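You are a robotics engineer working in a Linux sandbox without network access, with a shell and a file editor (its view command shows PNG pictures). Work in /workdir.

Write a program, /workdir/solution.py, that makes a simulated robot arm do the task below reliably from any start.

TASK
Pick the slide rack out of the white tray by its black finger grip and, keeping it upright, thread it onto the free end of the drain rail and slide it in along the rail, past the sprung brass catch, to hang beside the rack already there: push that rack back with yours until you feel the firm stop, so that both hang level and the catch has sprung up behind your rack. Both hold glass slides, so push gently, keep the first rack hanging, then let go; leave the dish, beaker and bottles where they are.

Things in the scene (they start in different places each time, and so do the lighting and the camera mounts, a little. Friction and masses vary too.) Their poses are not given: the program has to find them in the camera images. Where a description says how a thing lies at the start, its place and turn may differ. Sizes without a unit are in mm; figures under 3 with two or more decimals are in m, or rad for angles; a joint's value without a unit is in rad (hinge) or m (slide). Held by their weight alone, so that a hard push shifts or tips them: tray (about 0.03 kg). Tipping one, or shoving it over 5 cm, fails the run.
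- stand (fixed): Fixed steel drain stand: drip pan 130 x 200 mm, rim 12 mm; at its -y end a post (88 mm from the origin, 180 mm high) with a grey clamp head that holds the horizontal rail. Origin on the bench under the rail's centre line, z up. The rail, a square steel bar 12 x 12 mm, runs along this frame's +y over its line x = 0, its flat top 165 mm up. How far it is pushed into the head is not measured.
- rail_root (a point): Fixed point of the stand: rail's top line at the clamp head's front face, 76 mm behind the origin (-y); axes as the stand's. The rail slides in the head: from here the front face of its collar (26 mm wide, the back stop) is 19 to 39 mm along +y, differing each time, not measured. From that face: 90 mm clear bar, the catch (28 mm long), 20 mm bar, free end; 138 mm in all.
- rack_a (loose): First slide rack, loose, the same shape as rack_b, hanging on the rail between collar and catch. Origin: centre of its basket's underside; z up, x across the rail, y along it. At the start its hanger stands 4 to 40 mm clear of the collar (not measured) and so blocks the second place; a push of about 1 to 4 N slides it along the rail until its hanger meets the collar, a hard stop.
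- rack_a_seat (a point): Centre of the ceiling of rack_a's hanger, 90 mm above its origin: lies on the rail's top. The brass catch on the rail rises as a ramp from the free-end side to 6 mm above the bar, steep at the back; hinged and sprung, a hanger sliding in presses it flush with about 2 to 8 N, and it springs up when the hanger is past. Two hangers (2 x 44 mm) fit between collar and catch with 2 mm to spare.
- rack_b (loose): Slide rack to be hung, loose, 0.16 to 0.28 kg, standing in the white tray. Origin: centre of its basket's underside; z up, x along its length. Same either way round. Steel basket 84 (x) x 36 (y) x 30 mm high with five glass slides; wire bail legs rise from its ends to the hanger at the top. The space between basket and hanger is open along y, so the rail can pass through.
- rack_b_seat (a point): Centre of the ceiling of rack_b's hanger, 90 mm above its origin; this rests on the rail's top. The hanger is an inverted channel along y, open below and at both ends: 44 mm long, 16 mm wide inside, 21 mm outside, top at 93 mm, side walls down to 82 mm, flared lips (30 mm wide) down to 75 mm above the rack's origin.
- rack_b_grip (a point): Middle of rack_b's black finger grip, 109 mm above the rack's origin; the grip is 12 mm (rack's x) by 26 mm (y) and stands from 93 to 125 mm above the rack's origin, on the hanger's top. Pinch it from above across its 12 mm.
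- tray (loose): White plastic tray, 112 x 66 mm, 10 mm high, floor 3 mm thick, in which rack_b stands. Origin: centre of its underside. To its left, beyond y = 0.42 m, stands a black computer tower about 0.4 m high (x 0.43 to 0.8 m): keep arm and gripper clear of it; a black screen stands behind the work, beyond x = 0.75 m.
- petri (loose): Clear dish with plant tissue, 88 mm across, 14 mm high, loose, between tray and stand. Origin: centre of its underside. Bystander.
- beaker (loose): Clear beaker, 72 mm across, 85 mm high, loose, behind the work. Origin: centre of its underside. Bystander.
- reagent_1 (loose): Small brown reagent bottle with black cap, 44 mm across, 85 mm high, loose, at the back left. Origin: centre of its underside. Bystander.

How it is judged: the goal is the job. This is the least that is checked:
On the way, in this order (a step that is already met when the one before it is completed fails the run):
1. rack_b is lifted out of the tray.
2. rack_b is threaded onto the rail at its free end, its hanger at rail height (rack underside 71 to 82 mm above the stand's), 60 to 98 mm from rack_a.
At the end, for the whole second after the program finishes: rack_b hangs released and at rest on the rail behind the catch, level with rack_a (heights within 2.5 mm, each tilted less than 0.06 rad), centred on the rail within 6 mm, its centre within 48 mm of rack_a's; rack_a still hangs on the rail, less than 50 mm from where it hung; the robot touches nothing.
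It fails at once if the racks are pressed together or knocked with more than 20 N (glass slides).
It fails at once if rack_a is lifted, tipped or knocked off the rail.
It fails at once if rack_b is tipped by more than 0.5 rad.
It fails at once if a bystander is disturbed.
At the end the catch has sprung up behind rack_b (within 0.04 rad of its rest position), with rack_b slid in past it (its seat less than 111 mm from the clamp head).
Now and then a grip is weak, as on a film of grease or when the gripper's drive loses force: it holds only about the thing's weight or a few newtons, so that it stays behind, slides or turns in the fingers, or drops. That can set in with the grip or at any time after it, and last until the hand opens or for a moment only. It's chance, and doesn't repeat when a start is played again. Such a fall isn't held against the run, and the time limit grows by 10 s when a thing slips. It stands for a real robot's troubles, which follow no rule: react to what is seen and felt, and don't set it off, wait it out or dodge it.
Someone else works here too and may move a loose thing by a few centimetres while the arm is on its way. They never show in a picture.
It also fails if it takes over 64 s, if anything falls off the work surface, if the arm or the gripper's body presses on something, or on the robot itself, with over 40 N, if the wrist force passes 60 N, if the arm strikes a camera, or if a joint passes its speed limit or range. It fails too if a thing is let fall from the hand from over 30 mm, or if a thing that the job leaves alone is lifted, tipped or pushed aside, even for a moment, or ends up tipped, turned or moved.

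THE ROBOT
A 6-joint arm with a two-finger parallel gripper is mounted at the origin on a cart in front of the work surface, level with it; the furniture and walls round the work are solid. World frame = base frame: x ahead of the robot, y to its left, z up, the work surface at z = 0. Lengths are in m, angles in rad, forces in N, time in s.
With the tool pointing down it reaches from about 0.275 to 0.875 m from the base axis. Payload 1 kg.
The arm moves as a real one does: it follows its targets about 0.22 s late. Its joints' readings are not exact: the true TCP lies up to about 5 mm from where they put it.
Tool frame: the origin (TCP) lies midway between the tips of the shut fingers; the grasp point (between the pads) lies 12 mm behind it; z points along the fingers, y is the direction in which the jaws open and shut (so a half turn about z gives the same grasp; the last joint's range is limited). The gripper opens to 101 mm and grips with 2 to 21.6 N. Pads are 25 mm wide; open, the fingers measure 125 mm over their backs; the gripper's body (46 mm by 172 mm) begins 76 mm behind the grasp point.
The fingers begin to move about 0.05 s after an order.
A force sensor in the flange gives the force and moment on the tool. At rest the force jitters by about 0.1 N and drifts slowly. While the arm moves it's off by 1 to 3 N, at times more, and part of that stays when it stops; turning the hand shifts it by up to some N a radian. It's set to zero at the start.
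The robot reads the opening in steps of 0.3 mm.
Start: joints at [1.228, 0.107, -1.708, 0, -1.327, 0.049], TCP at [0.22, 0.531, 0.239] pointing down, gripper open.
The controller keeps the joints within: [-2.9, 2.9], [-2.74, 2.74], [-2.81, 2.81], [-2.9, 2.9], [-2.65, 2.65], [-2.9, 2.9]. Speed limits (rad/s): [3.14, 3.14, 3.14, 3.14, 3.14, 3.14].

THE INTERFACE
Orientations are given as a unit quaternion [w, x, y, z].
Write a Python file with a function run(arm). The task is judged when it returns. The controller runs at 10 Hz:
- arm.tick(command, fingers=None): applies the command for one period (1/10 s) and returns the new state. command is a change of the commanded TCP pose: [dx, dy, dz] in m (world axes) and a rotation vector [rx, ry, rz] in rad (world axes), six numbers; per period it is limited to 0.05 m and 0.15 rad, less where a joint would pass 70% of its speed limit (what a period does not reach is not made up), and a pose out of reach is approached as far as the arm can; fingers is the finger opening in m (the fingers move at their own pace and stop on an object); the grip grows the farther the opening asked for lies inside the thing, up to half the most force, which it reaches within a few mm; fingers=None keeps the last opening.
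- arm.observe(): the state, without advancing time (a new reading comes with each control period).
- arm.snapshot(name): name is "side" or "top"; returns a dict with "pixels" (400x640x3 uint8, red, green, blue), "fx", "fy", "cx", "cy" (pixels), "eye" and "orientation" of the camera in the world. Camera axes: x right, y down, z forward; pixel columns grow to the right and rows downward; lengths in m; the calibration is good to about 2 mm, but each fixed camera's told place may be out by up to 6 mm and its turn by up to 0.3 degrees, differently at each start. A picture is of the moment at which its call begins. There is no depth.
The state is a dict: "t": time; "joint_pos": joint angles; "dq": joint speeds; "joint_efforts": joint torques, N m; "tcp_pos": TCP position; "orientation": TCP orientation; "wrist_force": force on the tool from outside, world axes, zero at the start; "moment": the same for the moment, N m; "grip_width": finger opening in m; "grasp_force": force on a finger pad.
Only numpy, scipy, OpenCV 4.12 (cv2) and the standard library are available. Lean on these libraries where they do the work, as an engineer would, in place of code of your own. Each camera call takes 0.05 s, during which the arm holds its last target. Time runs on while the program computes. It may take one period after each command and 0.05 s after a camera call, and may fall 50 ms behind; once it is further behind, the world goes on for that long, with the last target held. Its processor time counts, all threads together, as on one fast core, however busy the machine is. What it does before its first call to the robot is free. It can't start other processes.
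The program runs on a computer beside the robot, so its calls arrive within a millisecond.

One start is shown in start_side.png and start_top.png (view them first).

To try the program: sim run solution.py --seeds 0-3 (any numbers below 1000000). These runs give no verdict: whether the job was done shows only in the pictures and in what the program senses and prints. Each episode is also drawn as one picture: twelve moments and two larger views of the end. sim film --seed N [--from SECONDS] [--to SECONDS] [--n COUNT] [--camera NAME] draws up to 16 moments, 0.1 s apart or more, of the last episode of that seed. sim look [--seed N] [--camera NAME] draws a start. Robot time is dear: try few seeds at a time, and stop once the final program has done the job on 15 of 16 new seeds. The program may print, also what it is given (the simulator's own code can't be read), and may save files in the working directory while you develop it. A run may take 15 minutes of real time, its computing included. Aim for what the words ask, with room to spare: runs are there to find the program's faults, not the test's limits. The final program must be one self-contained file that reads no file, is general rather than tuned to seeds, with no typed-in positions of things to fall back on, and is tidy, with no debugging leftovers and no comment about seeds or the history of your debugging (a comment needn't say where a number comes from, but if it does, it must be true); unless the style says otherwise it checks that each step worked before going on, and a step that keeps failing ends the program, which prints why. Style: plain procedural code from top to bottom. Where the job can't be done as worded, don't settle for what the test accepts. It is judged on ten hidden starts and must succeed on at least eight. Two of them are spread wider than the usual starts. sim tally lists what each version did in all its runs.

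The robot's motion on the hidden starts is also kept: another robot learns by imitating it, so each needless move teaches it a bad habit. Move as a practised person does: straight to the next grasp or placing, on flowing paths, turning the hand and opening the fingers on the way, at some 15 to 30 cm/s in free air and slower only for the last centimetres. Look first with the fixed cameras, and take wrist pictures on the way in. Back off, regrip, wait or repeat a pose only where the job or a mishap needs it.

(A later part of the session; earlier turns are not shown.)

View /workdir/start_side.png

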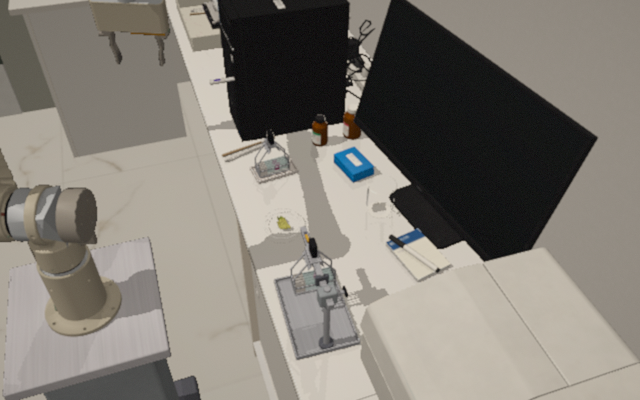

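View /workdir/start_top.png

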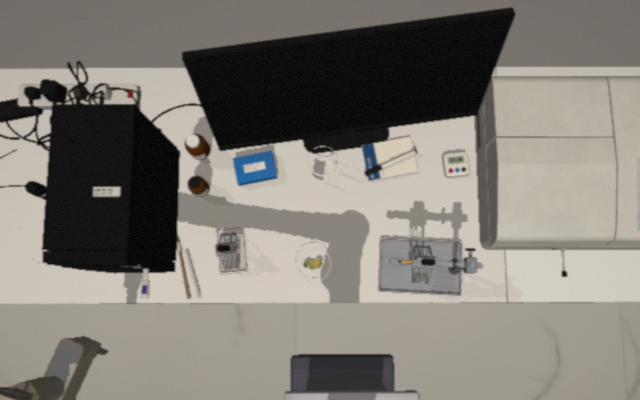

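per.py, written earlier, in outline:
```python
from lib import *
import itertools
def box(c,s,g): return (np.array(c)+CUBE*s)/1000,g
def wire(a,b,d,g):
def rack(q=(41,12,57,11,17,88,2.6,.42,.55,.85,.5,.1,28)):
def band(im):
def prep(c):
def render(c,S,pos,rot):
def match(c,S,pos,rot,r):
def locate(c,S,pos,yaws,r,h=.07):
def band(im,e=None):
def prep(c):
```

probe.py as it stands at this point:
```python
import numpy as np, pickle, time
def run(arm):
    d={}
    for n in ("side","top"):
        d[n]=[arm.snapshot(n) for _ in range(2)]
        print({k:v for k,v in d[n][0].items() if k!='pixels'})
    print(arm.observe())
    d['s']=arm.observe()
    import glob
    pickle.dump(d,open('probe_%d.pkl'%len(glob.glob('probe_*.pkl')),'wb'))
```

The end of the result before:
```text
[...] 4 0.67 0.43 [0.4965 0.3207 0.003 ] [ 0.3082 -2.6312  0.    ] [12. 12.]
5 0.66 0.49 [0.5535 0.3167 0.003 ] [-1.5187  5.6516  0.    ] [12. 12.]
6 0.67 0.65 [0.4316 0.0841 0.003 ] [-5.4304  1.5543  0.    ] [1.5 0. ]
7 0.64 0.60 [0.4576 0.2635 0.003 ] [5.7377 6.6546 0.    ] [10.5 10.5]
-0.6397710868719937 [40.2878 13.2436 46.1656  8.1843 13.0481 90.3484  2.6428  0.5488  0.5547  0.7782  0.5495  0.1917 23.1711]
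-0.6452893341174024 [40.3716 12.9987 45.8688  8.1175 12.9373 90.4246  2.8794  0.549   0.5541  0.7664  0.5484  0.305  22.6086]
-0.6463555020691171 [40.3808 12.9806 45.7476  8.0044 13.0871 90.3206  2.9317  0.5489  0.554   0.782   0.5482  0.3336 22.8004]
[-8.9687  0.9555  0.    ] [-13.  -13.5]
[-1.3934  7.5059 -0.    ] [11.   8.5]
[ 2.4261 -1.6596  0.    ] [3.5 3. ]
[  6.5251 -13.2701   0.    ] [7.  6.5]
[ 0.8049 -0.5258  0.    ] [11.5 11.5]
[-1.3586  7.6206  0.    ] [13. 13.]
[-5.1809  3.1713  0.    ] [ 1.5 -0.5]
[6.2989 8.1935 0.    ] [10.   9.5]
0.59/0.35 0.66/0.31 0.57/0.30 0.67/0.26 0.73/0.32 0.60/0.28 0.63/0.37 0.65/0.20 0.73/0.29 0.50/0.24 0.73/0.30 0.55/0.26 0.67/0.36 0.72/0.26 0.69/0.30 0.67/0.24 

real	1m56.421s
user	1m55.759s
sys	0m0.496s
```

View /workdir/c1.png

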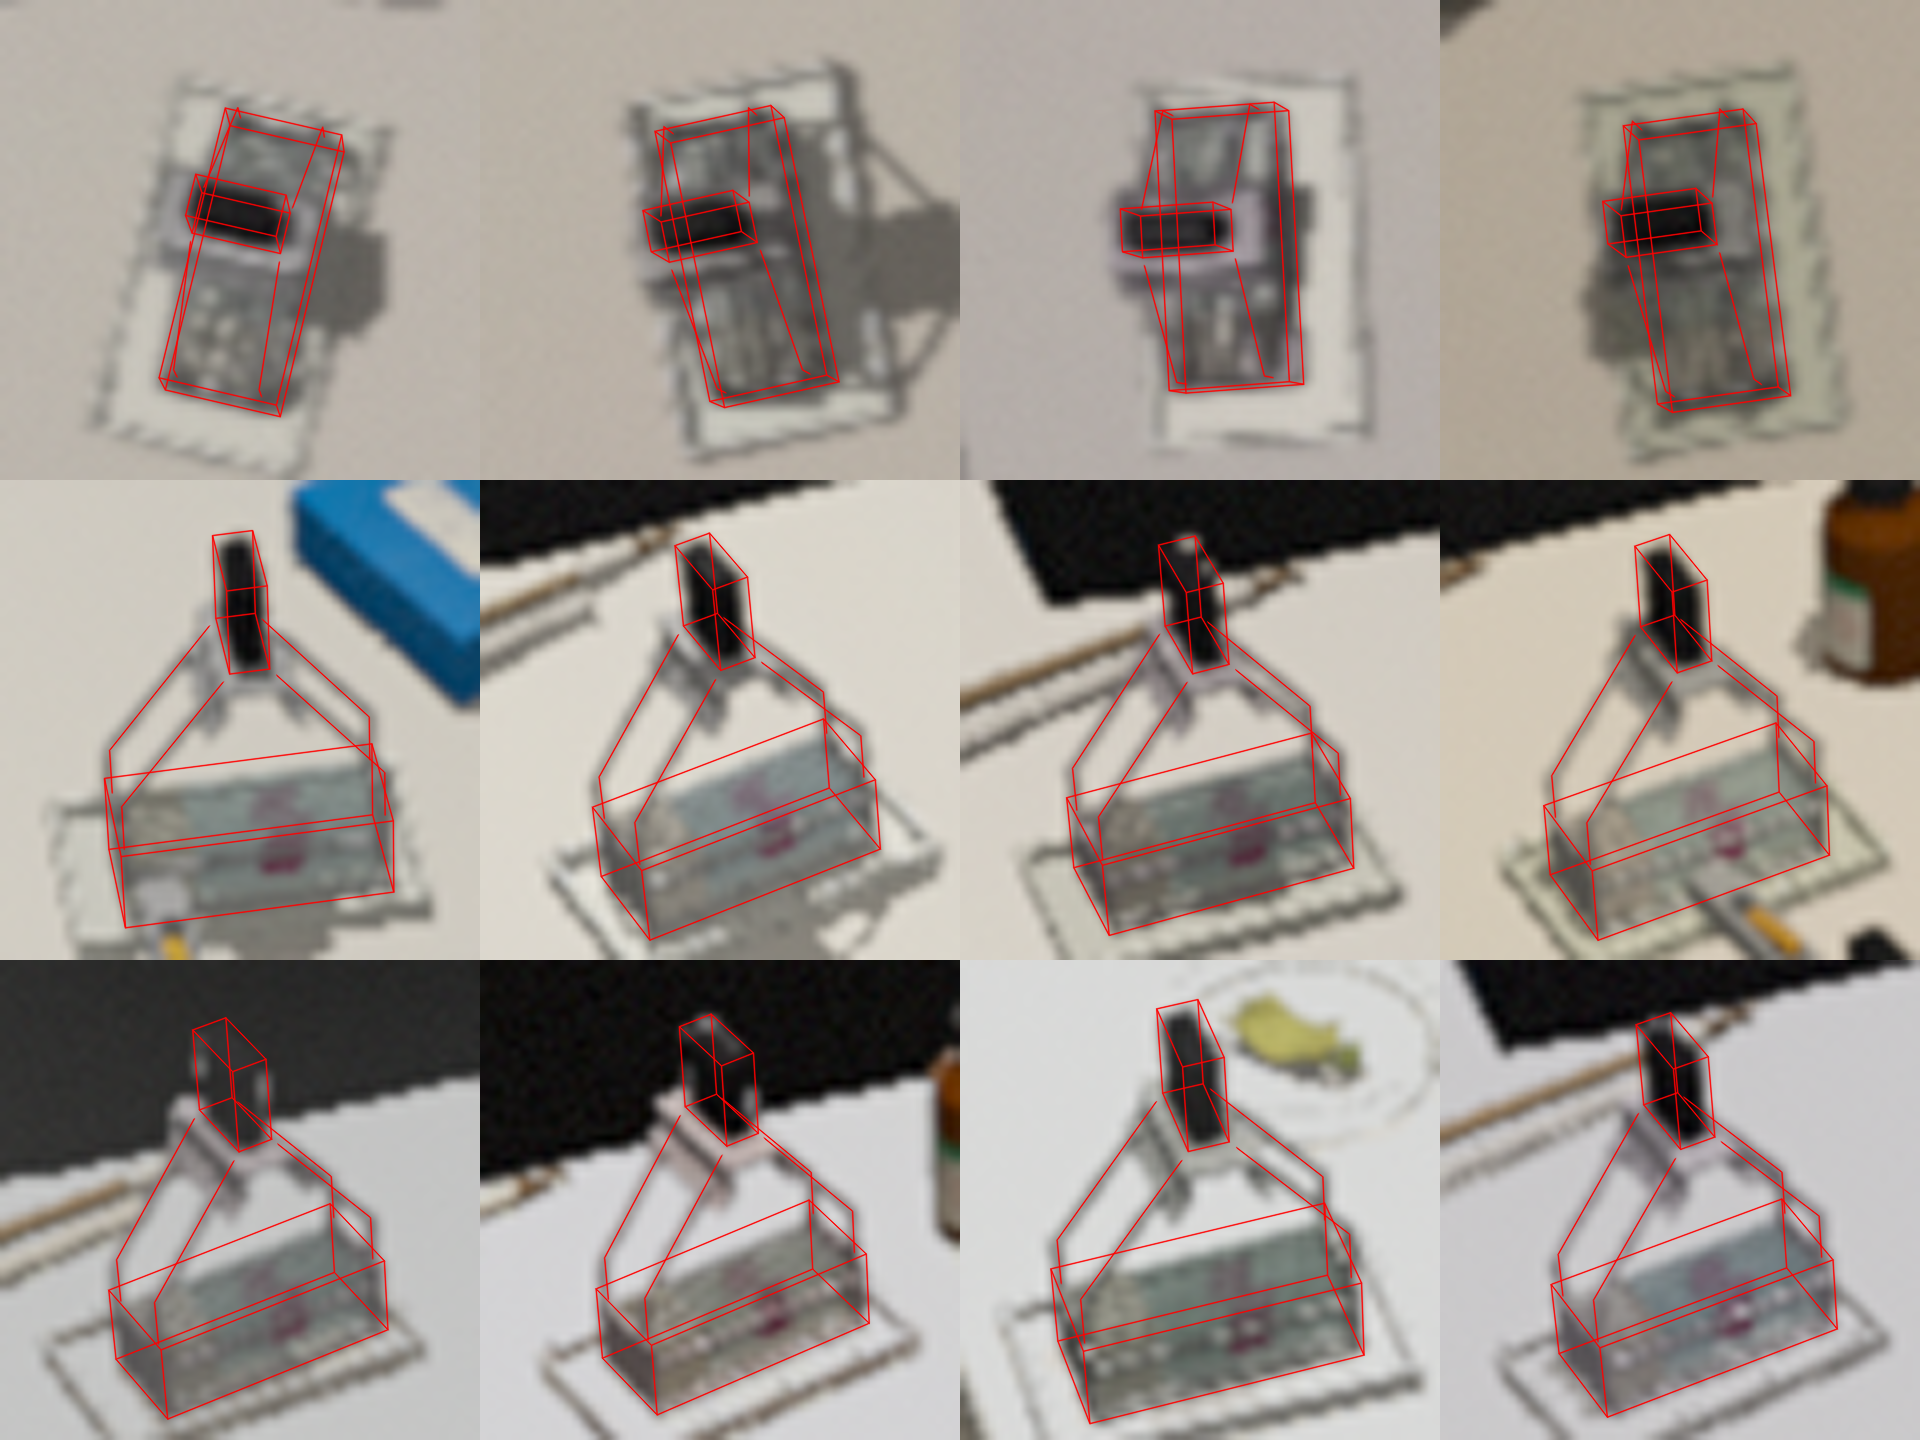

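```bash
cd /workdir; cat > f3.py <<'E'
from per import *
np.set_printoptions(precision=4,suppress=True,linewidth=200)
g=[(509,237),(467,196),(494,160),(400,173),(427,224),(512,214),(440,135),(460,159)]
S=rack((40.4,13,46,8,13,90.3,2.9,.55,.55,.78,.55,.3,23))
A=[];B=[];out=[]
for i in range(8):
    d=pickle.load(open(f'probe_{i}.pkl','rb'));t=prep(d['top'][0]);s=prep(d['side'][0])
    p=back(t,np.array(g[i])/2+[150,130],.187);p[2]=.075
    ys=np.radians(np.arange(-24,25,1.5))
    a=locate(t,S,p,ys,6);b=locate(s,S,p,ys,10);out.append((a,b))
    print(i,'%.2f %.2f'%(a[0],b[0]),a[1],(b[1]-a[1])*1e3,np.degrees([a[2],b[2]]))
    X,Y=np.meshgrid(np.arange(-80,80,1/3),np.arange(120,-160,-1/3))
    uv=proj(t,np.dstack([X,Y,X*0+90])/1000@rz(a[2]).T+a[1]).astype(np.float32)
    A.append(cv2.remap(t['pixels'][...,::-1],uv,None,cv2.INTER_CUBIC))
    B.append(zoom(s,b[1]+[0,-.04,.02],80,6)[:,240:720])
pickle.dump(out,open('ra.pkl','wb'))
cv2.imwrite('c1.png',np.vstack([np.hstack(A[:4]),np.hstack(A[4:])]))
cv2.imwrite('c2.png',np.vstack([np.hstack(B[:4]),np.hstack(B[4:])]))
E
python3 f3.py
```

View /workdir/c1.png

View /workdir/c2.png

```text
0 0.41 0.62 [ 0.4697 -0.1053  0.075 ] [-6.5673  1.8391  0.    ] [-12. -15.]
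1 0.31 0.59 [ 0.4942 -0.0759  0.075 ] [-1.1047  8.2199  0.    ] [7.5 3. ]
2 0.47 0.54 [ 0.5313 -0.1036  0.075 ] [1.1322 0.8572 0.    ] [4.5 1.5]
3 0.32 0.36 [ 0.5053 -0.002   0.075 ] [  6.6444 -13.6485   0.    ] [10.5 10.5]
4 0.47 0.59 [ 0.4841 -0.0355  0.075 ] [ 2.662  -4.8766  0.    ] [-12. -12.]
5 0.44 0.38 [ 0.4791 -0.1242  0.075 ] [-0.2399  1.6108  0.    ] [-7.5 -6. ]
6 0.50 0.57 [ 0.5562 -0.0646  0.075 ] [-5.1987  3.7215  0.    ] [-6. -9.]
7 0.55 0.57 [ 0.5352 -0.0779  0.075 ] [ 3.9869  7.0056 -0.    ] [-4.5 -4.5]
```

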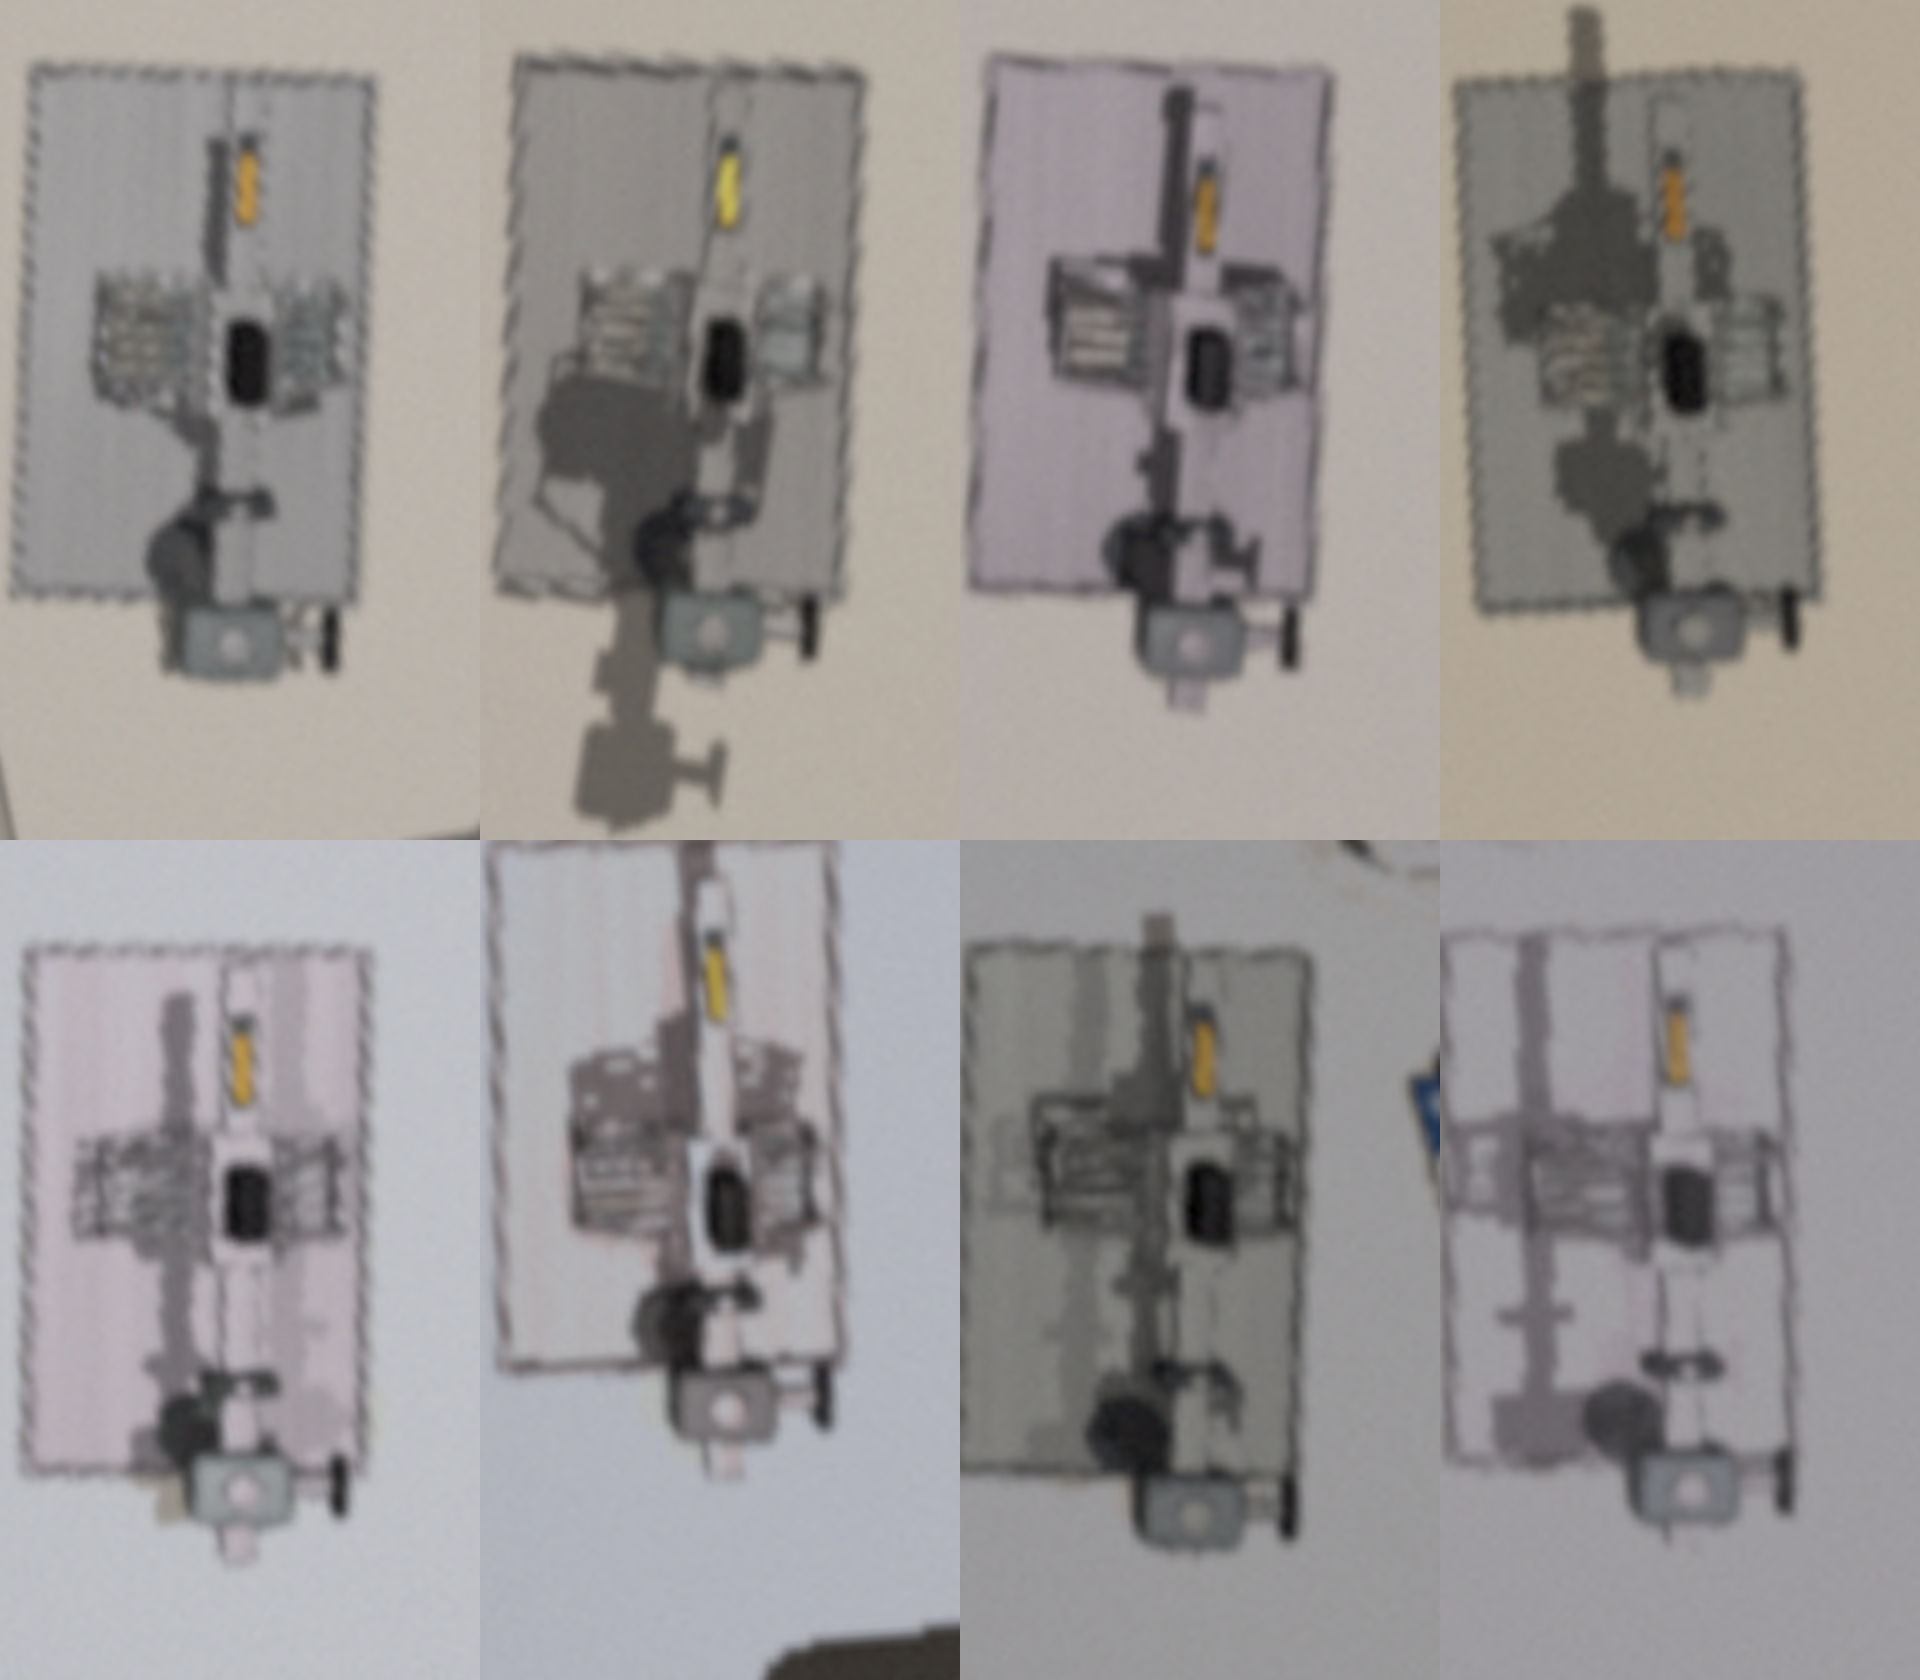

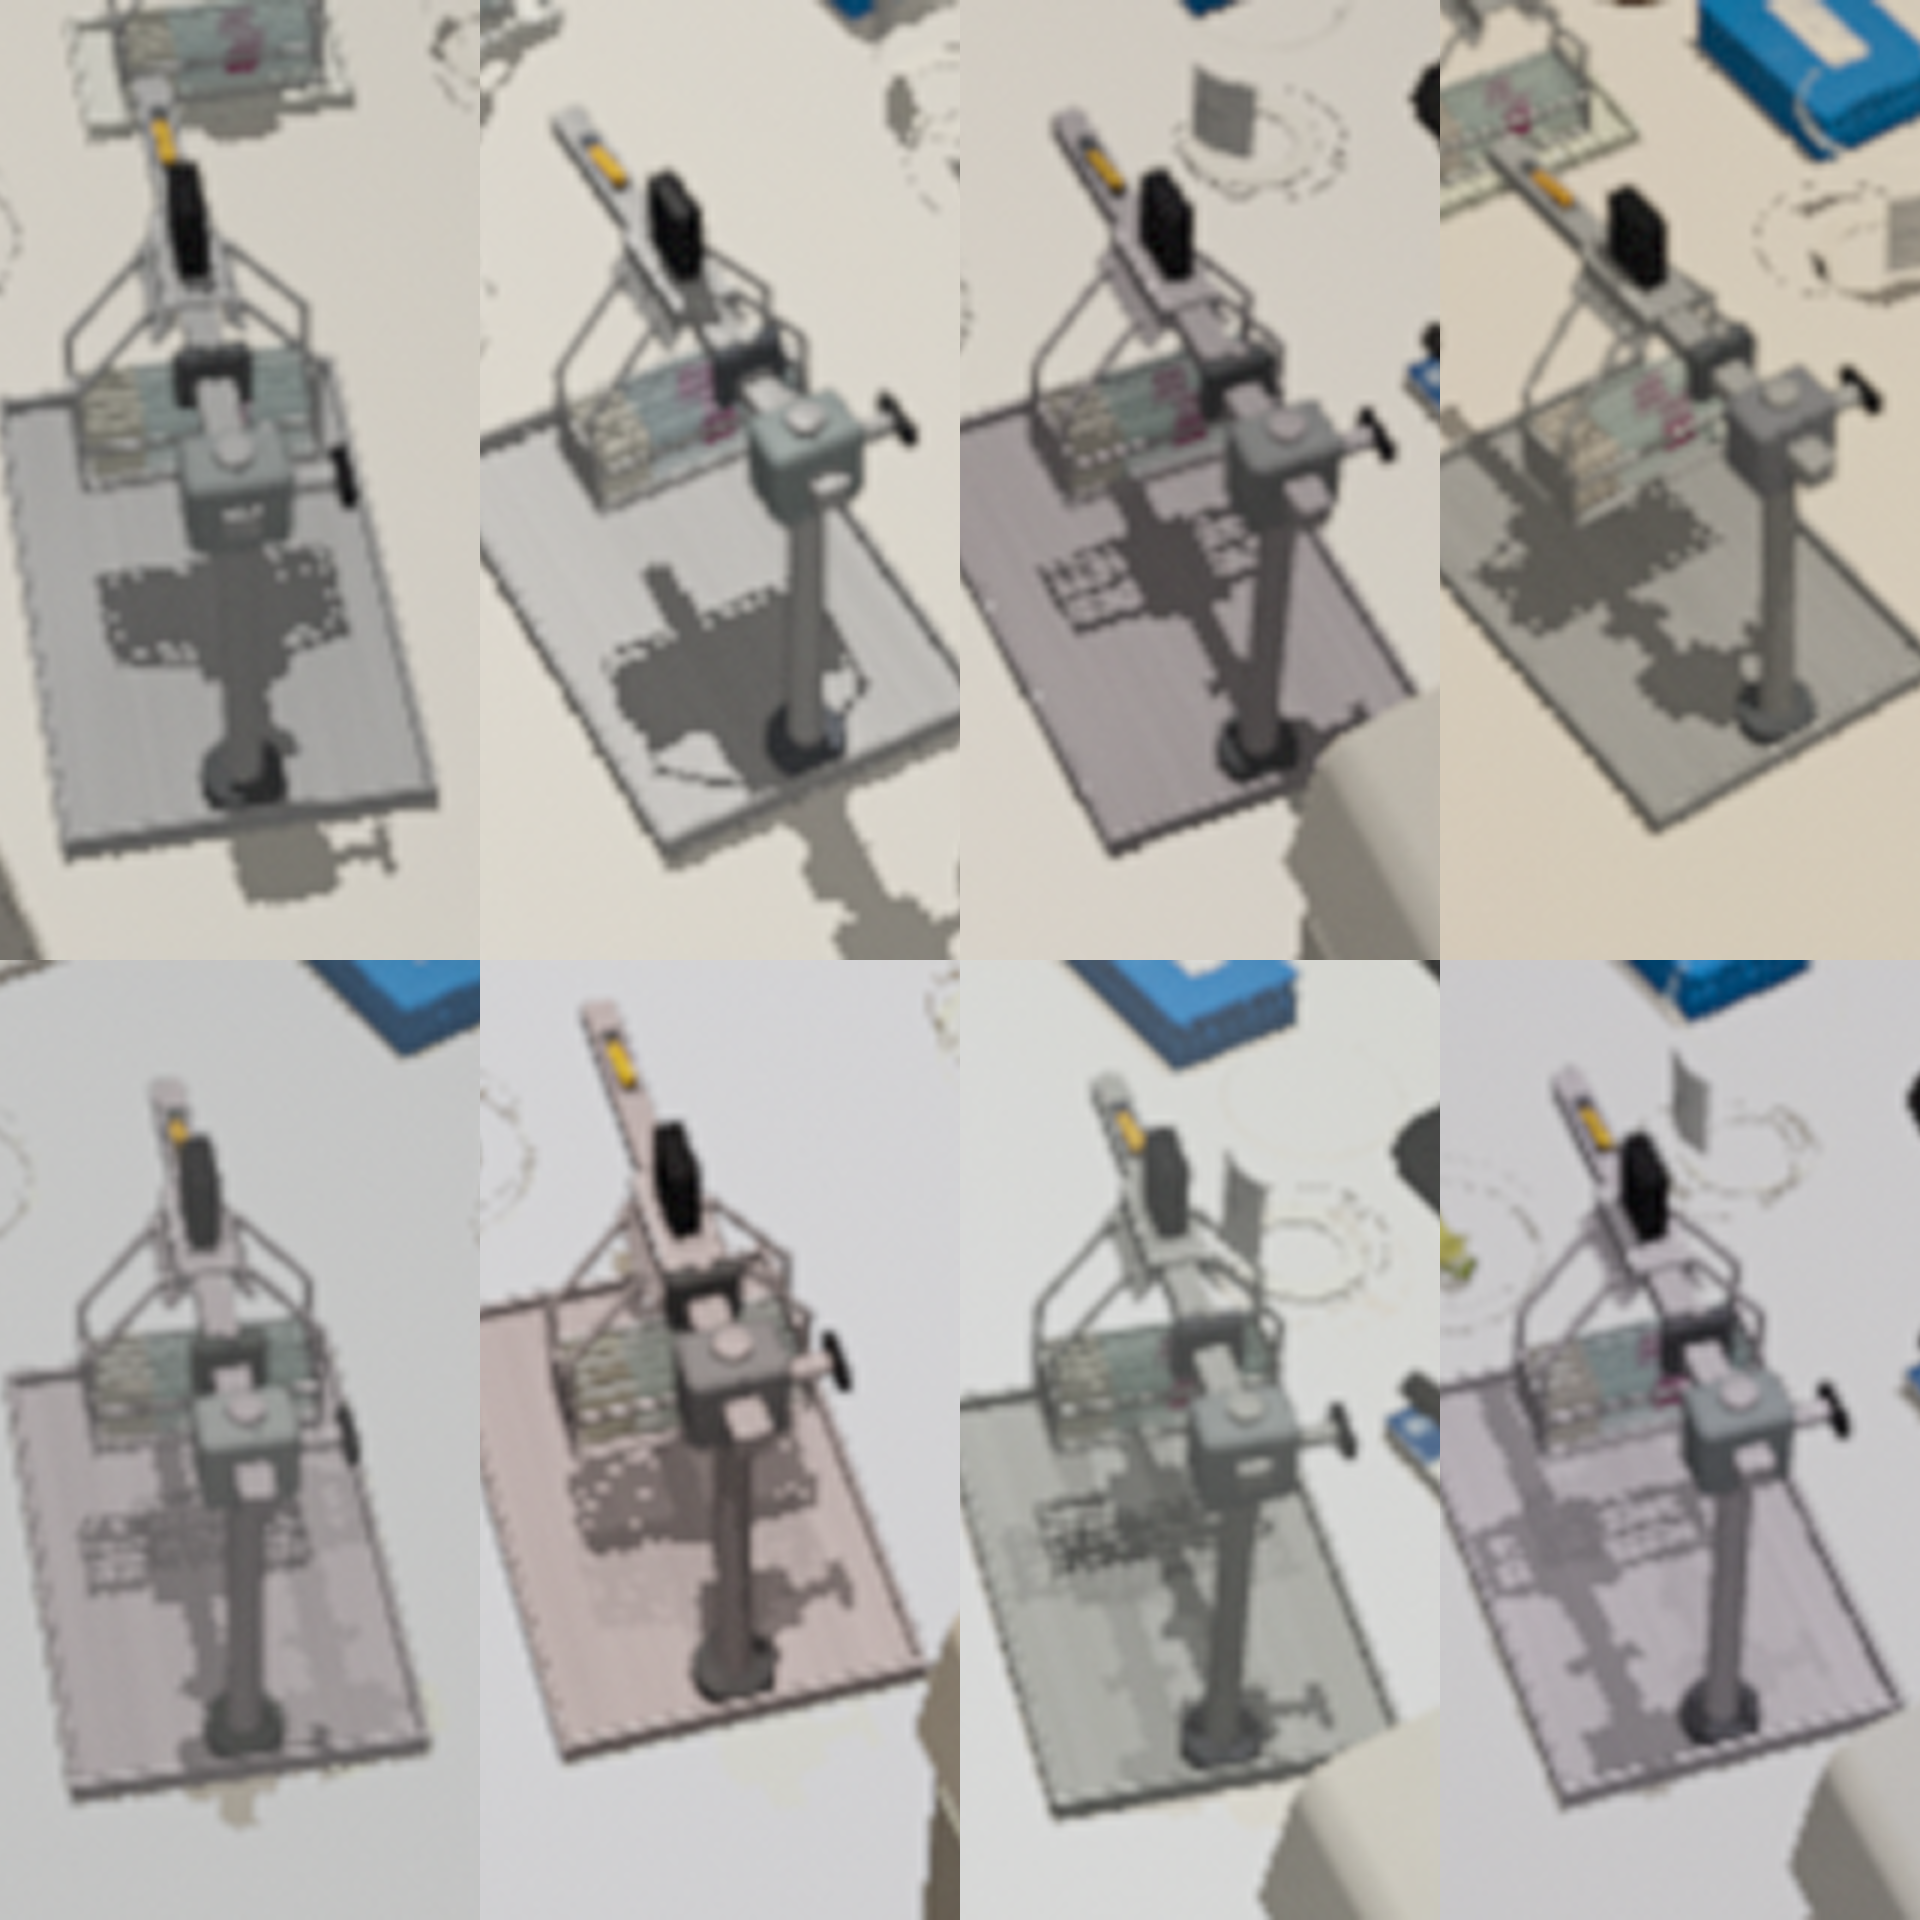

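```bash
cd /workdir; cat > f4.py <<'E'
from per import *
from scipy.optimize import minimize
cv2.setNumThreads(1)
np.set_printoptions(precision=3,suppress=True,linewidth=200)
def stand(q):
    py,pw,pl,pt,gf,gr,hw,hl,hz,hh,gh,pd,kx,kz,fd,fh=q
    S=[box((0,py,1),(pw,pl,2),gf)]
    for s in(-1,1): S+=[box((s*(pw-pt)/2,py,6),(pt,pl,12),gr),box((0,py+s*(pl-pt)/2,6),(pw,pt,12),gr)]
    S+=[box((0,-88,fh/2),(fd,fd,fh),.25),box((0,-88,80),(pd,pd,140),.4),box((0,-88,hz),(hw,hl,hh),gh),box((kx,-88,kz),(5,22,7),.1)]
    return S
q=np.array([-5,130,200,2,.8,.45,34,24,160,34,.55,13,31,160,24,10]);sc=np.array([1,1,1,.3,.05,.05,1,1,1,1,.05,1,1,1,1,1])
def brass(c):
    p=c['pixels'].astype(np.float32);w=np.percentile(p[::4,::4],90,axis=(0,1));p/=w
    return np.minimum(p[...,0],p[...,1]*1.3)-p[...,2]
def catch(c,P,r):
    u,v=np.round(proj(c,P)).astype(int);b=brass(c)[v-r:v+r+1,u-r:u+r+1];m=cv2.moments(np.clip(b-.4*b.max(),0,.3*b.max()))
    return back(c,(u-r+m['m10']/m['m00'],v-r+m['m01']/m['m00']),.168),b.max()
ra=pickle.load(open('ra.pkl','rb'));D=[]
for i in range(8):
    d=pickle.load(open(f'probe_{i}.pkl','rb'))
    for k,n in enumerate(('top','side')):
        c=prep(d[n][0]);_,p,y=ra[i][k]
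        s,p,y=locate(c,stand(q),p-[0,0,.075],y+np.radians(np.arange(-6,6.1,1)),20,.08);D.append([c,p,y]);print(i,n,s,p,np.degrees(y))
f=lambda q:-np.mean([match(c,stand(q),p,rz(y),3)[0] for c,p,y in D])
for it in range(3):
    for j in range(len(q)):
        xs=np.array([-3,-1.5,-.5,0,.5,1.5,3])/(1+it*.5);q[j]+=sc[j]*xs[np.argmin([f(q+np.eye(len(q))[j]*sc*x) for x in xs])]
    print(f(q),q)
    for e in D: _,e[1],e[2]=locate(e[0],stand(q),e[1],e[2]+np.radians(np.arange(-1.5,1.6,.25)),3,.08)
for i in range(8):
    for k in (0,1):
        c,p,y=D[2*i+k]
        K,m=catch(c,p+rz(y)@[0,.057,.168],12)
        print(i,k,'%.2f yaw %.2f'%(match(c,stand(q),p,rz(y),3)[0],np.degrees(y)),p,'catch',(K-p)@rz(y)*1e3,'%.2f'%m,'a',(ra[i][k][1]-p)@rz(y)*1e3)
pickle.dump((q,D),open('st.pkl','wb'))
E
time python3 f4.py
```

```text
0 top 0.5955613540020598 [ 0.468 -0.11   0.   ] -14.0
0 side 0.44094991304289893 [ 0.461 -0.11   0.   ] -13.0
1 top 0.6060348767622219 [ 0.494 -0.079  0.   ] 5.5
1 side 0.55731525882907 [ 0.494 -0.073  0.   ] 5.000000000000001
2 top 0.6368822903741029 [ 0.531 -0.108  0.   ] 2.5
2 side 0.4646304569581988 [ 0.533 -0.108  0.   ] 2.5000000000000004
3 top 0.5800679157522703 [ 0.504 -0.002  0.   ] 12.5
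3 side 0.5300351265010348 [ 0.51  -0.016 -0.   ] 13.5
4 top 0.6191152226008245 [ 0.482 -0.043  0.   ] -12.000000000000002
4 side 0.4863044243917318 [ 0.485 -0.049  0.   ] -12.000000000000002
5 top 0.6497959478494042 [ 0.481 -0.104  0.   ] -6.5
5 side 0.4412947137146373 [ 0.481 -0.101  0.   ] -6.000000000000001
6 top 0.6292780378492341 [ 0.554 -0.079  0.   ] -8.0
6 side 0.441354438767379 [ 0.548 -0.076 -0.   ] -7.0
7 top 0.5897348413802044 [ 0.534 -0.084  0.   ] -3.5
7 side 0.5408822863804494 [ 0.538 -0.079 -0.   ] -3.5
-0.6090732337323477 [ -4.5   128.5   199.5     1.1     0.725   0.375  33.5    24.    160.     35.5     0.4    10.     34.    160.     22.5    13.   ]
-0.6215279317018169 [ -4.833 128.5   198.5     0.8     0.708   0.325  32.5    23.    161.     35.167   0.4    10.     34.333 159.667  22.167  15.   ]
-0.6242263777411405 [ -5.083 128.5   198.5     0.575   0.696   0.25   32.5    23.    161.25   35.917   0.4    10.25   34.333 159.917  21.417  16.5  ]
0 0 0.69 yaw -14.25 [ 0.468 -0.11   0.   ] catch [  0.406  62.665 168.   ] 0.53 a [ 0.703  4.96  75.   ]
0 1 0.50 yaw -13.75 [ 0.461 -0.11   0.   ] catch [  0.742  60.103 168.   ] 0.63 a [ 0.619  6.717 75.   ]
1 0 0.67 yaw 5.25 [ 0.494 -0.078  0.   ] catch [  0.74   58.525 168.   ] 0.52 a [ 0.673  2.281 75.   ]
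1 1 0.61 yaw 5.25 [ 0.493 -0.072  0.   ] catch [  0.15   57.485 168.   ] 0.67 a [ 0.544  4.611 75.   ]
2 0 0.72 yaw 2.50 [ 0.531 -0.108  0.   ] catch [  0.657  52.654 168.   ] 0.46 a [ 0.852  4.53  75.   ]
2 1 0.53 yaw 2.00 [ 0.533 -0.108  0.   ] catch [ -1.063  52.218 168.   ] 0.58 a [ 0.113  5.348 75.   ]
3 0 0.69 yaw 12.75 [ 0.504 -0.001  0.   ] catch [  0.743  51.022 168.   ] 0.44 a [ 1.136 -1.099 75.   ]
3 1 0.60 yaw 13.25 [ 0.51  -0.016 -0.   ] catch [  1.136  50.384 168.   ] 0.59 a [ 2.266 -0.406 75.   ]
4 0 0.69 yaw -12.25 [ 0.482 -0.043  0.   ] catch [  0.873  51.165 168.   ] 0.59 a [ 0.758  7.64  75.   ]
4 1 0.54 yaw -11.75 [ 0.485 -0.049  0.   ] catch [  0.212  55.96  168.   ] 0.58 a [ 0.216  8.837 75.   ]
5 0 0.71 yaw -6.50 [ 0.481 -0.103  0.   ] catch [  0.112  50.701 168.   ] 0.56 a [  0.713 -21.617  75.   ]
5 1 0.58 yaw -6.00 [ 0.48  -0.103  0.   ] catch [  0.035  52.032 168.   ] 0.75 a [  0.701 -19.906  75.   ]
6 0 0.71 yaw -7.75 [ 0.554 -0.078  0.   ] catch [ -0.097  60.404 168.   ] 0.58 a [ 0.505 14.03  75.   ]
6 1 0.52 yaw -7.50 [ 0.548 -0.077 -0.   ] catch [  0.626  60.274 168.   ] 0.54 a [ 1.136 15.972 75.   ]
7 0 0.62 yaw -3.50 [ 0.534 -0.084  0.   ] catch [  0.344  56.617 168.   ] 0.48 a [ 0.759  6.473 75.   ]
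7 1 0.62 yaw -3.75 [ 0.538 -0.078 -0.   ] catch [ -0.132  56.366 168.   ] 0.64 a [ 0.497  7.478 75.   ]

real	0m49.466s
user	0m49.214s
sys	0m0.875s
```

```bash
cd /workdir; cat > head.py <<'E'
"""Hang the slide rack from the tray on the drain rail, behind the sprung catch."""
import itertools

import cv2
import numpy as np
from scipy.interpolate import BSpline
from scipy.ndimage import maximum_filter
from scipy.spatial.transform import Rotation

cv2.setNumThreads(1)

UP = np.array([0.0, 0.0, 1.0])
PERIOD = 0.1
START_TCP = np.array([0.22, 0.531, 0.239])

# Rack: heights above its underside.
SEAT = 0.090
GRIP = 0.109
FINGERTIPS = 0.098
HANGER_LENGTH = 0.044
TRAY_FLOOR = 0.003

# Rail: its height, and distances along it from the collar.
RAIL_TOP = 0.165
CATCH_MIDDLE = 0.1025
RAIL_END = 0.138
SECOND_PLACE = 0.066

TOWER_Y = 0.42
OPEN = 0.046
SHUT = 0.0


# ---------------------------------------------------------------- models
# A model is a list of convex parts (corners in m, grey level), drawn in order.

def box(centre, size, grey):
    """A box, from sizes in mm."""
    corners = np.array(list(itertools.product((-0.5, 0.5), repeat=3)))
    return (centre + corners * size) / 1000, grey


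def wire(start, end):
    """A straight piece of a rack's bail, from ends in mm."""
    spread = 1.2 * np.array([[1, 1, 1], [1, -1, -1], [-1, 1, -1], [-1, -1, 1]])
    return np.vstack([start + spread, end + spread]) / 1000, 0.55


SIGNS = list(itertools.product((-1, 1), repeat=2))
HELD_RACK = (
    [box((0, 0, 11.5), (84, 36, 23), 0.55)]
    + [wire((40.4 * i, 13 * j, 28), (40.4 * i, 13 * j, 46)) for i, j in SIGNS]
    + [wire((40.4 * i, 13 * j, 46), (8 * i, 13 * j, 90.3)) for i, j in SIGNS]
    + [box((12.5 * i, 0, 78.5), (4, 44, 5), 0.55) for i in (-1, 1)]
    + [box((9.25 * i, 0, 87), (2.5, 44, 10), 0.55) for i in (-1, 1)]
    + [box((0, 0, 92.5), (21, 44, 1), 0.78)])
RACK = HELD_RACK + [box((0, 0, 109), (12, 26, 32), 0.2)]
STAND = (
    [box((0, -5, 1), (128.5, 198.5, 2), 0.7)]
    + [box((64 * i, -5, 6), (0.6, 198.5, 12), 0.3) for i in (-1, 1)]
    + [box((0, 99 * j - 5, 6), (128.5, 0.6, 12), 0.3) for j in (-1, 1)]
    + [box((0, -88, 8), (21.5, 21.5, 16), 0.25),
       box((0, -88, 80), (10, 10, 140), 0.4),
       box((0, -88, 161), (32.5, 23, 36), 0.4),
       box((34.3, -88, 160), (5, 22, 7), 0.1)])


# ---------------------------------------------------------------- vision

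def turn(yaw, pitch=0.0):
    """A turn about the vertical, after a tilt about the thing's own x axis."""
    return Rotation.from_euler("ZX", [yaw, pitch])


def edges(grey, floor):
    """Gradient directions: near unit length where the contrast exceeds floor."""
    slope = np.dstack([cv2.Sobel(grey, -1, 1, 0, scale=0.125), cv2.Sobel(grey, -1, 0, 1, scale=0.125)])
    return slope / np.sqrt(slope[..., :1] ** 2 + slope[..., 1:] ** 2 + floor ** 2)


def look(arm, name):
    """Take a picture, and add what the searches need."""
    view = dict(arm.snapshot(name))
    view["axes"] = Rotation.from_quat(view["orientation"], scalar_first=True).as_matrix()
    grey = cv2.cvtColor(view["pixels"], cv2.COLOR_RGB2GRAY).astype(np.float32)
    view["grey"] = grey / float(np.percentile(grey[::8, ::8], 90))
    view["edges"] = edges(view["grey"], 0.03)
    return view


def project(view, points):
    local = (points - view["eye"]) @ view["axes"]
    return local[..., :2] / local[..., 2:] * [view["fx"], view["fy"]] + [view["cx"], view["cy"]]


def point_at(view, pixel, height):
    """The point at a given height that a pixel shows."""
    ray = view["axes"] @ [(pixel[0] - view["cx"]) / view["fx"], (pixel[1] - view["cy"]) / view["fy"], 1]
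    return view["eye"] + ray * (height - view["eye"][2]) / ray[2]


def draw(view, model, origin, rotation):
    """The edges that a model would show in a picture, and their top left pixel."""
    pixels = project(view, np.array([part for part, _ in model]) @ rotation.as_matrix().T + origin)
    corner = np.floor(pixels.min((0, 1))).astype(int) - 4
    width, height = np.ceil(pixels.max((0, 1))).astype(int) + 5 - corner
    canvas = np.ones((4 * height, 4 * width), np.float32)
    outlines = np.round(((pixels - corner + 0.5) * 4 - 0.5) * 16).astype(np.int32)
    for outline, (_, grey) in zip(outlines, model):
        cv2.fillConvexPoly(canvas, cv2.convexHull(outline), grey, shift=4)
    small = cv2.resize(canvas, (width, height), interpolation=cv2.INTER_AREA)
    return edges(cv2.GaussianBlur(small, (0, 0), 0.6), 0.06), corner


def summit(before, middle, after):
    """Offset and height of the top of the parabola through three even samples."""
    offset = np.clip(0.5 * (before - after) / min(before - 2 * middle + after, -1e-9), -0.5, 0.5)
    return offset, middle + 0.25 * offset * (after - before)


def match(view, model, origin, rotation, reach):
    """Slide a model up to reach pixels over a picture: its best score and shift."""
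    template, corner = draw(view, model, origin, rotation)
    size = (template.shape[1] + 2 * reach, template.shape[0] + 2 * reach)
    window = cv2.warpAffine(view["edges"], np.c_[np.eye(2), reach - corner], size, flags=cv2.INTER_NEAREST)
    scores = cv2.matchTemplate(window, template, cv2.TM_CCORR)
    scores /= np.sqrt((template ** 2).sum() * (np.abs(template).sum(2) > 0.05).sum())
    u, v = np.add(cv2.minMaxLoc(scores[1:-1, 1:-1])[3], 1)
    du, top_u = summit(*scores[v, u - 1:u + 2])
    dv, top_v = summit(*scores[v - 1:v + 2, u])
    return top_u + top_v - scores[v, u], np.array([u + du, v + dv]) - reach


def locate(view, model, origin, yaw, reach, yaw_step, steps):
    """Fit an upright model at the height of origin: its score, origin and yaw."""
    yaws = yaw + yaw_step * np.arange(-steps, steps + 1)
    scores = [match(view, model, origin, turn(a), reach)[0] for a in yaws]
    best = int(np.argmax(scores))
    yaw = yaws[best]
    if 0 < best < 2 * steps:
        yaw += yaw_step * summit(*scores[best - 1:best + 2])[0]
    score, shift = match(view, model, origin, turn(yaw), reach)
    middle = origin + 0.07 * UP
    return score, point_at(view, project(view, middle) + shift, middle[2]) - 0.07 * UP, yaw


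def blobs(view, strength, least, height):
    """Small bright spots of an image within the arm's reach: pixel and long axis of each."""
    smooth = cv2.GaussianBlur(strength, (0, 0), 1.5)
    found = []
    for v, u in np.argwhere((smooth > least) & (smooth == maximum_filter(smooth, 13))):
        x, y, _ = point_at(view, (u, v), height)
        if not (0.275 < np.hypot(x, y) < 0.875 and y < TOWER_Y and x < 0.75):
            continue
        patch = cv2.getRectSubPix(strength, (21, 21), (float(u), float(v)))
        labels = cv2.connectedComponents((patch > 0.6 * smooth[v, u]).astype(np.uint8))[1]
        m = cv2.moments(np.minimum(patch, smooth[v, u]) * cv2.dilate((labels == labels[10, 10]).astype(np.uint8), None))
        pixel = np.array([u, v]) - 10 + np.array([m["m10"], m["m01"]]) / m["m00"]
        angle = 0.5 * np.arctan2(2 * m["mu11"], m["mu20"] - m["mu02"])
        found.append((pixel, np.array([np.cos(angle), np.sin(angle)])))
    return found


def black_spots(top):
    """Spots in the top picture that may be a rack's finger grip."""
    solid = cv2.morphologyEx(top["grey"], cv2.MORPH_CLOSE, np.ones((3, 3)))
    around = cv2.morphologyEx(solid, cv2.MORPH_CLOSE, np.ones((13, 13)))
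    return blobs(top, (around - solid) / (around + 0.1), 0.25, GRIP)


def brass_spots(top):
    """Spots in the top picture that may be the catch."""
    colour = top["pixels"] / np.percentile(top["pixels"][::8, ::8], 90, axis=(0, 1))
    yellow = (np.minimum(colour[..., 0], 1.3 * colour[..., 1]) - colour[..., 2]).astype(np.float32)
    return blobs(top, cv2.morphologyEx(yellow, cv2.MORPH_TOPHAT, np.ones((7, 7))), 0.12, RAIL_TOP)


def heading(direction):
    """The yaw of a frame whose y axis points along a direction."""
    return np.arctan2(-direction[0], direction[1])


def find_stand(top, grips):
    """The stand, from a catch with a grip beside it: score, origin, yaw and the catch's place."""
    best = (0.0, None, None, None)
    for (brass, _), (black, _) in itertools.product(brass_spots(top), grips):
        catch = point_at(top, brass, RAIL_TOP + 0.003)
        along = catch - point_at(top, black, RAIL_TOP - SEAT + GRIP + 0.003)
        if 0.025 < np.hypot(*along[:2]) < 0.095:
            yaw = heading(along)
            guess = catch * [1, 1, 0] - turn(yaw).apply([0, 0.056, 0])
            fit = locate(top, STAND, guess, yaw, 10, 0.025, 2)
            if fit[0] > best[0]:
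                best = (*fit, catch)
    return best


def find_rack(top, grips, first_rack):
    """The standing rack, which is not the one at first_rack: score, origin and yaw."""
    best = (0.0, None, None)
    for pixel, long_axis in grips:
        grip = point_at(top, pixel, TRAY_FLOOR + GRIP)
        if np.linalg.norm(pixel - project(top, first_rack)) > 22:
            yaw = heading(point_at(top, pixel + long_axis, grip[2]) - grip)
            fit = locate(top, RACK, grip - GRIP * UP, (yaw + np.pi / 2) % np.pi - np.pi / 2, 4, 0.14, 1)
            best = max(best, fit, key=lambda f: f[0])
    return best
E
cat > t1.py <<'E'
from head import *
import pickle,time,glob
np.set_printoptions(precision=4,suppress=True,linewidth=200)
class A:
    def __init__(s,d): s.d=d
    def snapshot(s,n): return s.d[n][0]
for f in sorted(glob.glob('probe_*.pkl')):
    a=A(pickle.load(open(f,'rb')));t0=time.process_time()
    top=look(a,'top');t1=time.process_time();g=black_spots(top);st=find_stand(top,g);t2=time.process_time();rb=find_rack(top,g,st[1]+.185*UP);t3=time.process_time()
    print(len(g),len(brass_spots(top)),'%.2f'%st[0],st[1],np.degrees(st[2]).round(2),turn(-st[2]).apply(st[3]-st[1])*1e3,'%.2f'%rb[0],rb[1],np.degrees(rb[2]).round(1),np.diff([t0,t1,t2,t3]))
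E
python3 t1.py
```

```text
36 4 0.67 [ 0.4678 -0.1096  0.    ] -14.07 [  0.6313  62.1718 168.    ] 0.59 [0.5794 0.1354 0.003 ] -13.1 [0.2537 0.9485 0.5555]
38 4 0.67 [ 0.4936 -0.078   0.    ] 5.06 [  0.5664  58.5838 168.    ] 0.54 [0.4967 0.2563 0.003 ] 6.3 [0.0043 0.5064 0.504 ]
42 4 0.73 [ 0.5306 -0.1083  0.    ] 2.46 [  0.5907  53.1126 168.    ] 0.72 [0.4536 0.2796 0.003 ] 2.5 [0.0046 0.534  0.528 ]
42 4 0.67 [ 0.5039 -0.0005  0.    ] 12.79 [  0.6323  50.396  168.    ] 0.63 [0.5359 0.2571 0.003 ] 7.2 [0.0073 1.0207 0.8754]
48 9 0.67 [ 0.4819 -0.0426  0.    ] -12.42 [  0.6384  51.0435 168.    ] 0.73 [0.4966 0.3208 0.003 ] 10.8 [0.006  1.0376 0.7414]
42 9 0.70 [ 0.4809 -0.1028  0.    ] -6.4 [  0.2096  50.9364 168.    ] 0.71 [0.5537 0.3168 0.003 ] 10.9 [0.006  1.2291 0.6555]
39 6 0.71 [ 0.5539 -0.0782  0.    ] -7.75 [ -0.2433  60.3135 168.    ] 0.66 [0.4316 0.084  0.003 ] 1.0 [0.0042 0.6029 0.5463]
27 6 0.61 [ 0.5341 -0.0842  0.    ] -3.52 [  0.1681  56.6699 168.    ] 0.68 [0.4576 0.2636 0.003 ] 12.2 [0.0051 0.4627 0.3633]
```

```bash
cd /workdir; cat > t2.py <<'E'
from head import *
import pickle,time,glob
from t1 import A
for f in sorted(glob.glob('probe_*.pkl')):
    top=look(A(pickle.load(open(f,'rb'))),'top');g=black_spots(top);st=find_stand(top,g);rb=find_rack(top,g,st[1]+.185*UP)
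    solid = cv2.morphologyEx(top["grey"], cv2.MORPH_CLOSE, np.ones((3, 3)))
    around = cv2.morphologyEx(solid, cv2.MORPH_CLOSE, np.ones((11, 11)))
    s=cv2.GaussianBlur((around - solid) / (around + 0.1),(0,0),1.5)
    r=sorted([(-s[int(round(p[1])),int(round(p[0]))],'B' if np.linalg.norm(p-project(top,rb[1]+GRIP*UP))<4 else 'A' if np.linalg.norm(p-project(top,st[1]+.185*UP))<13 else '') for p,_ in g])
    print(' '.join('%.2f%s'%(-a,b) for a,b in r[:14]))
E
python3 t2.py | tail -8
```

```text
0.65B 0.65A 0.57 0.57 0.52 0.52 0.50 0.49 0.48 0.48 0.47 0.45 0.42 0.34
0.66A 0.62B 0.58 0.58 0.50 0.50 0.49 0.45 0.42 0.41 0.37 0.35 0.34 0.34
0.62 0.55 0.52B 0.52A 0.51 0.48 0.47 0.46 0.46 0.44 0.44 0.44 0.42 0.39
0.67B 0.65A 0.59 0.59 0.52 0.50 0.48 0.47 0.47 0.46 0.41 0.39 0.36 0.35
0.68 0.66B 0.61 0.60 0.59A 0.58 0.49 0.45 0.43 0.42 0.39 0.36 0.35 0.35
0.72 0.64 0.61B 0.57 0.56 0.56A 0.52 0.45 0.45 0.41 0.40 0.37 0.35 0.33
0.62A 0.61 0.60 0.56B 0.48 0.47 0.46 0.43 0.42 0.39 0.39 0.38A 0.36 0.34
0.52 0.50B 0.46 0.45A 0.43 0.38 0.35 0.32 0.32 0.31 0.31 0.29 0.27 0.26
```

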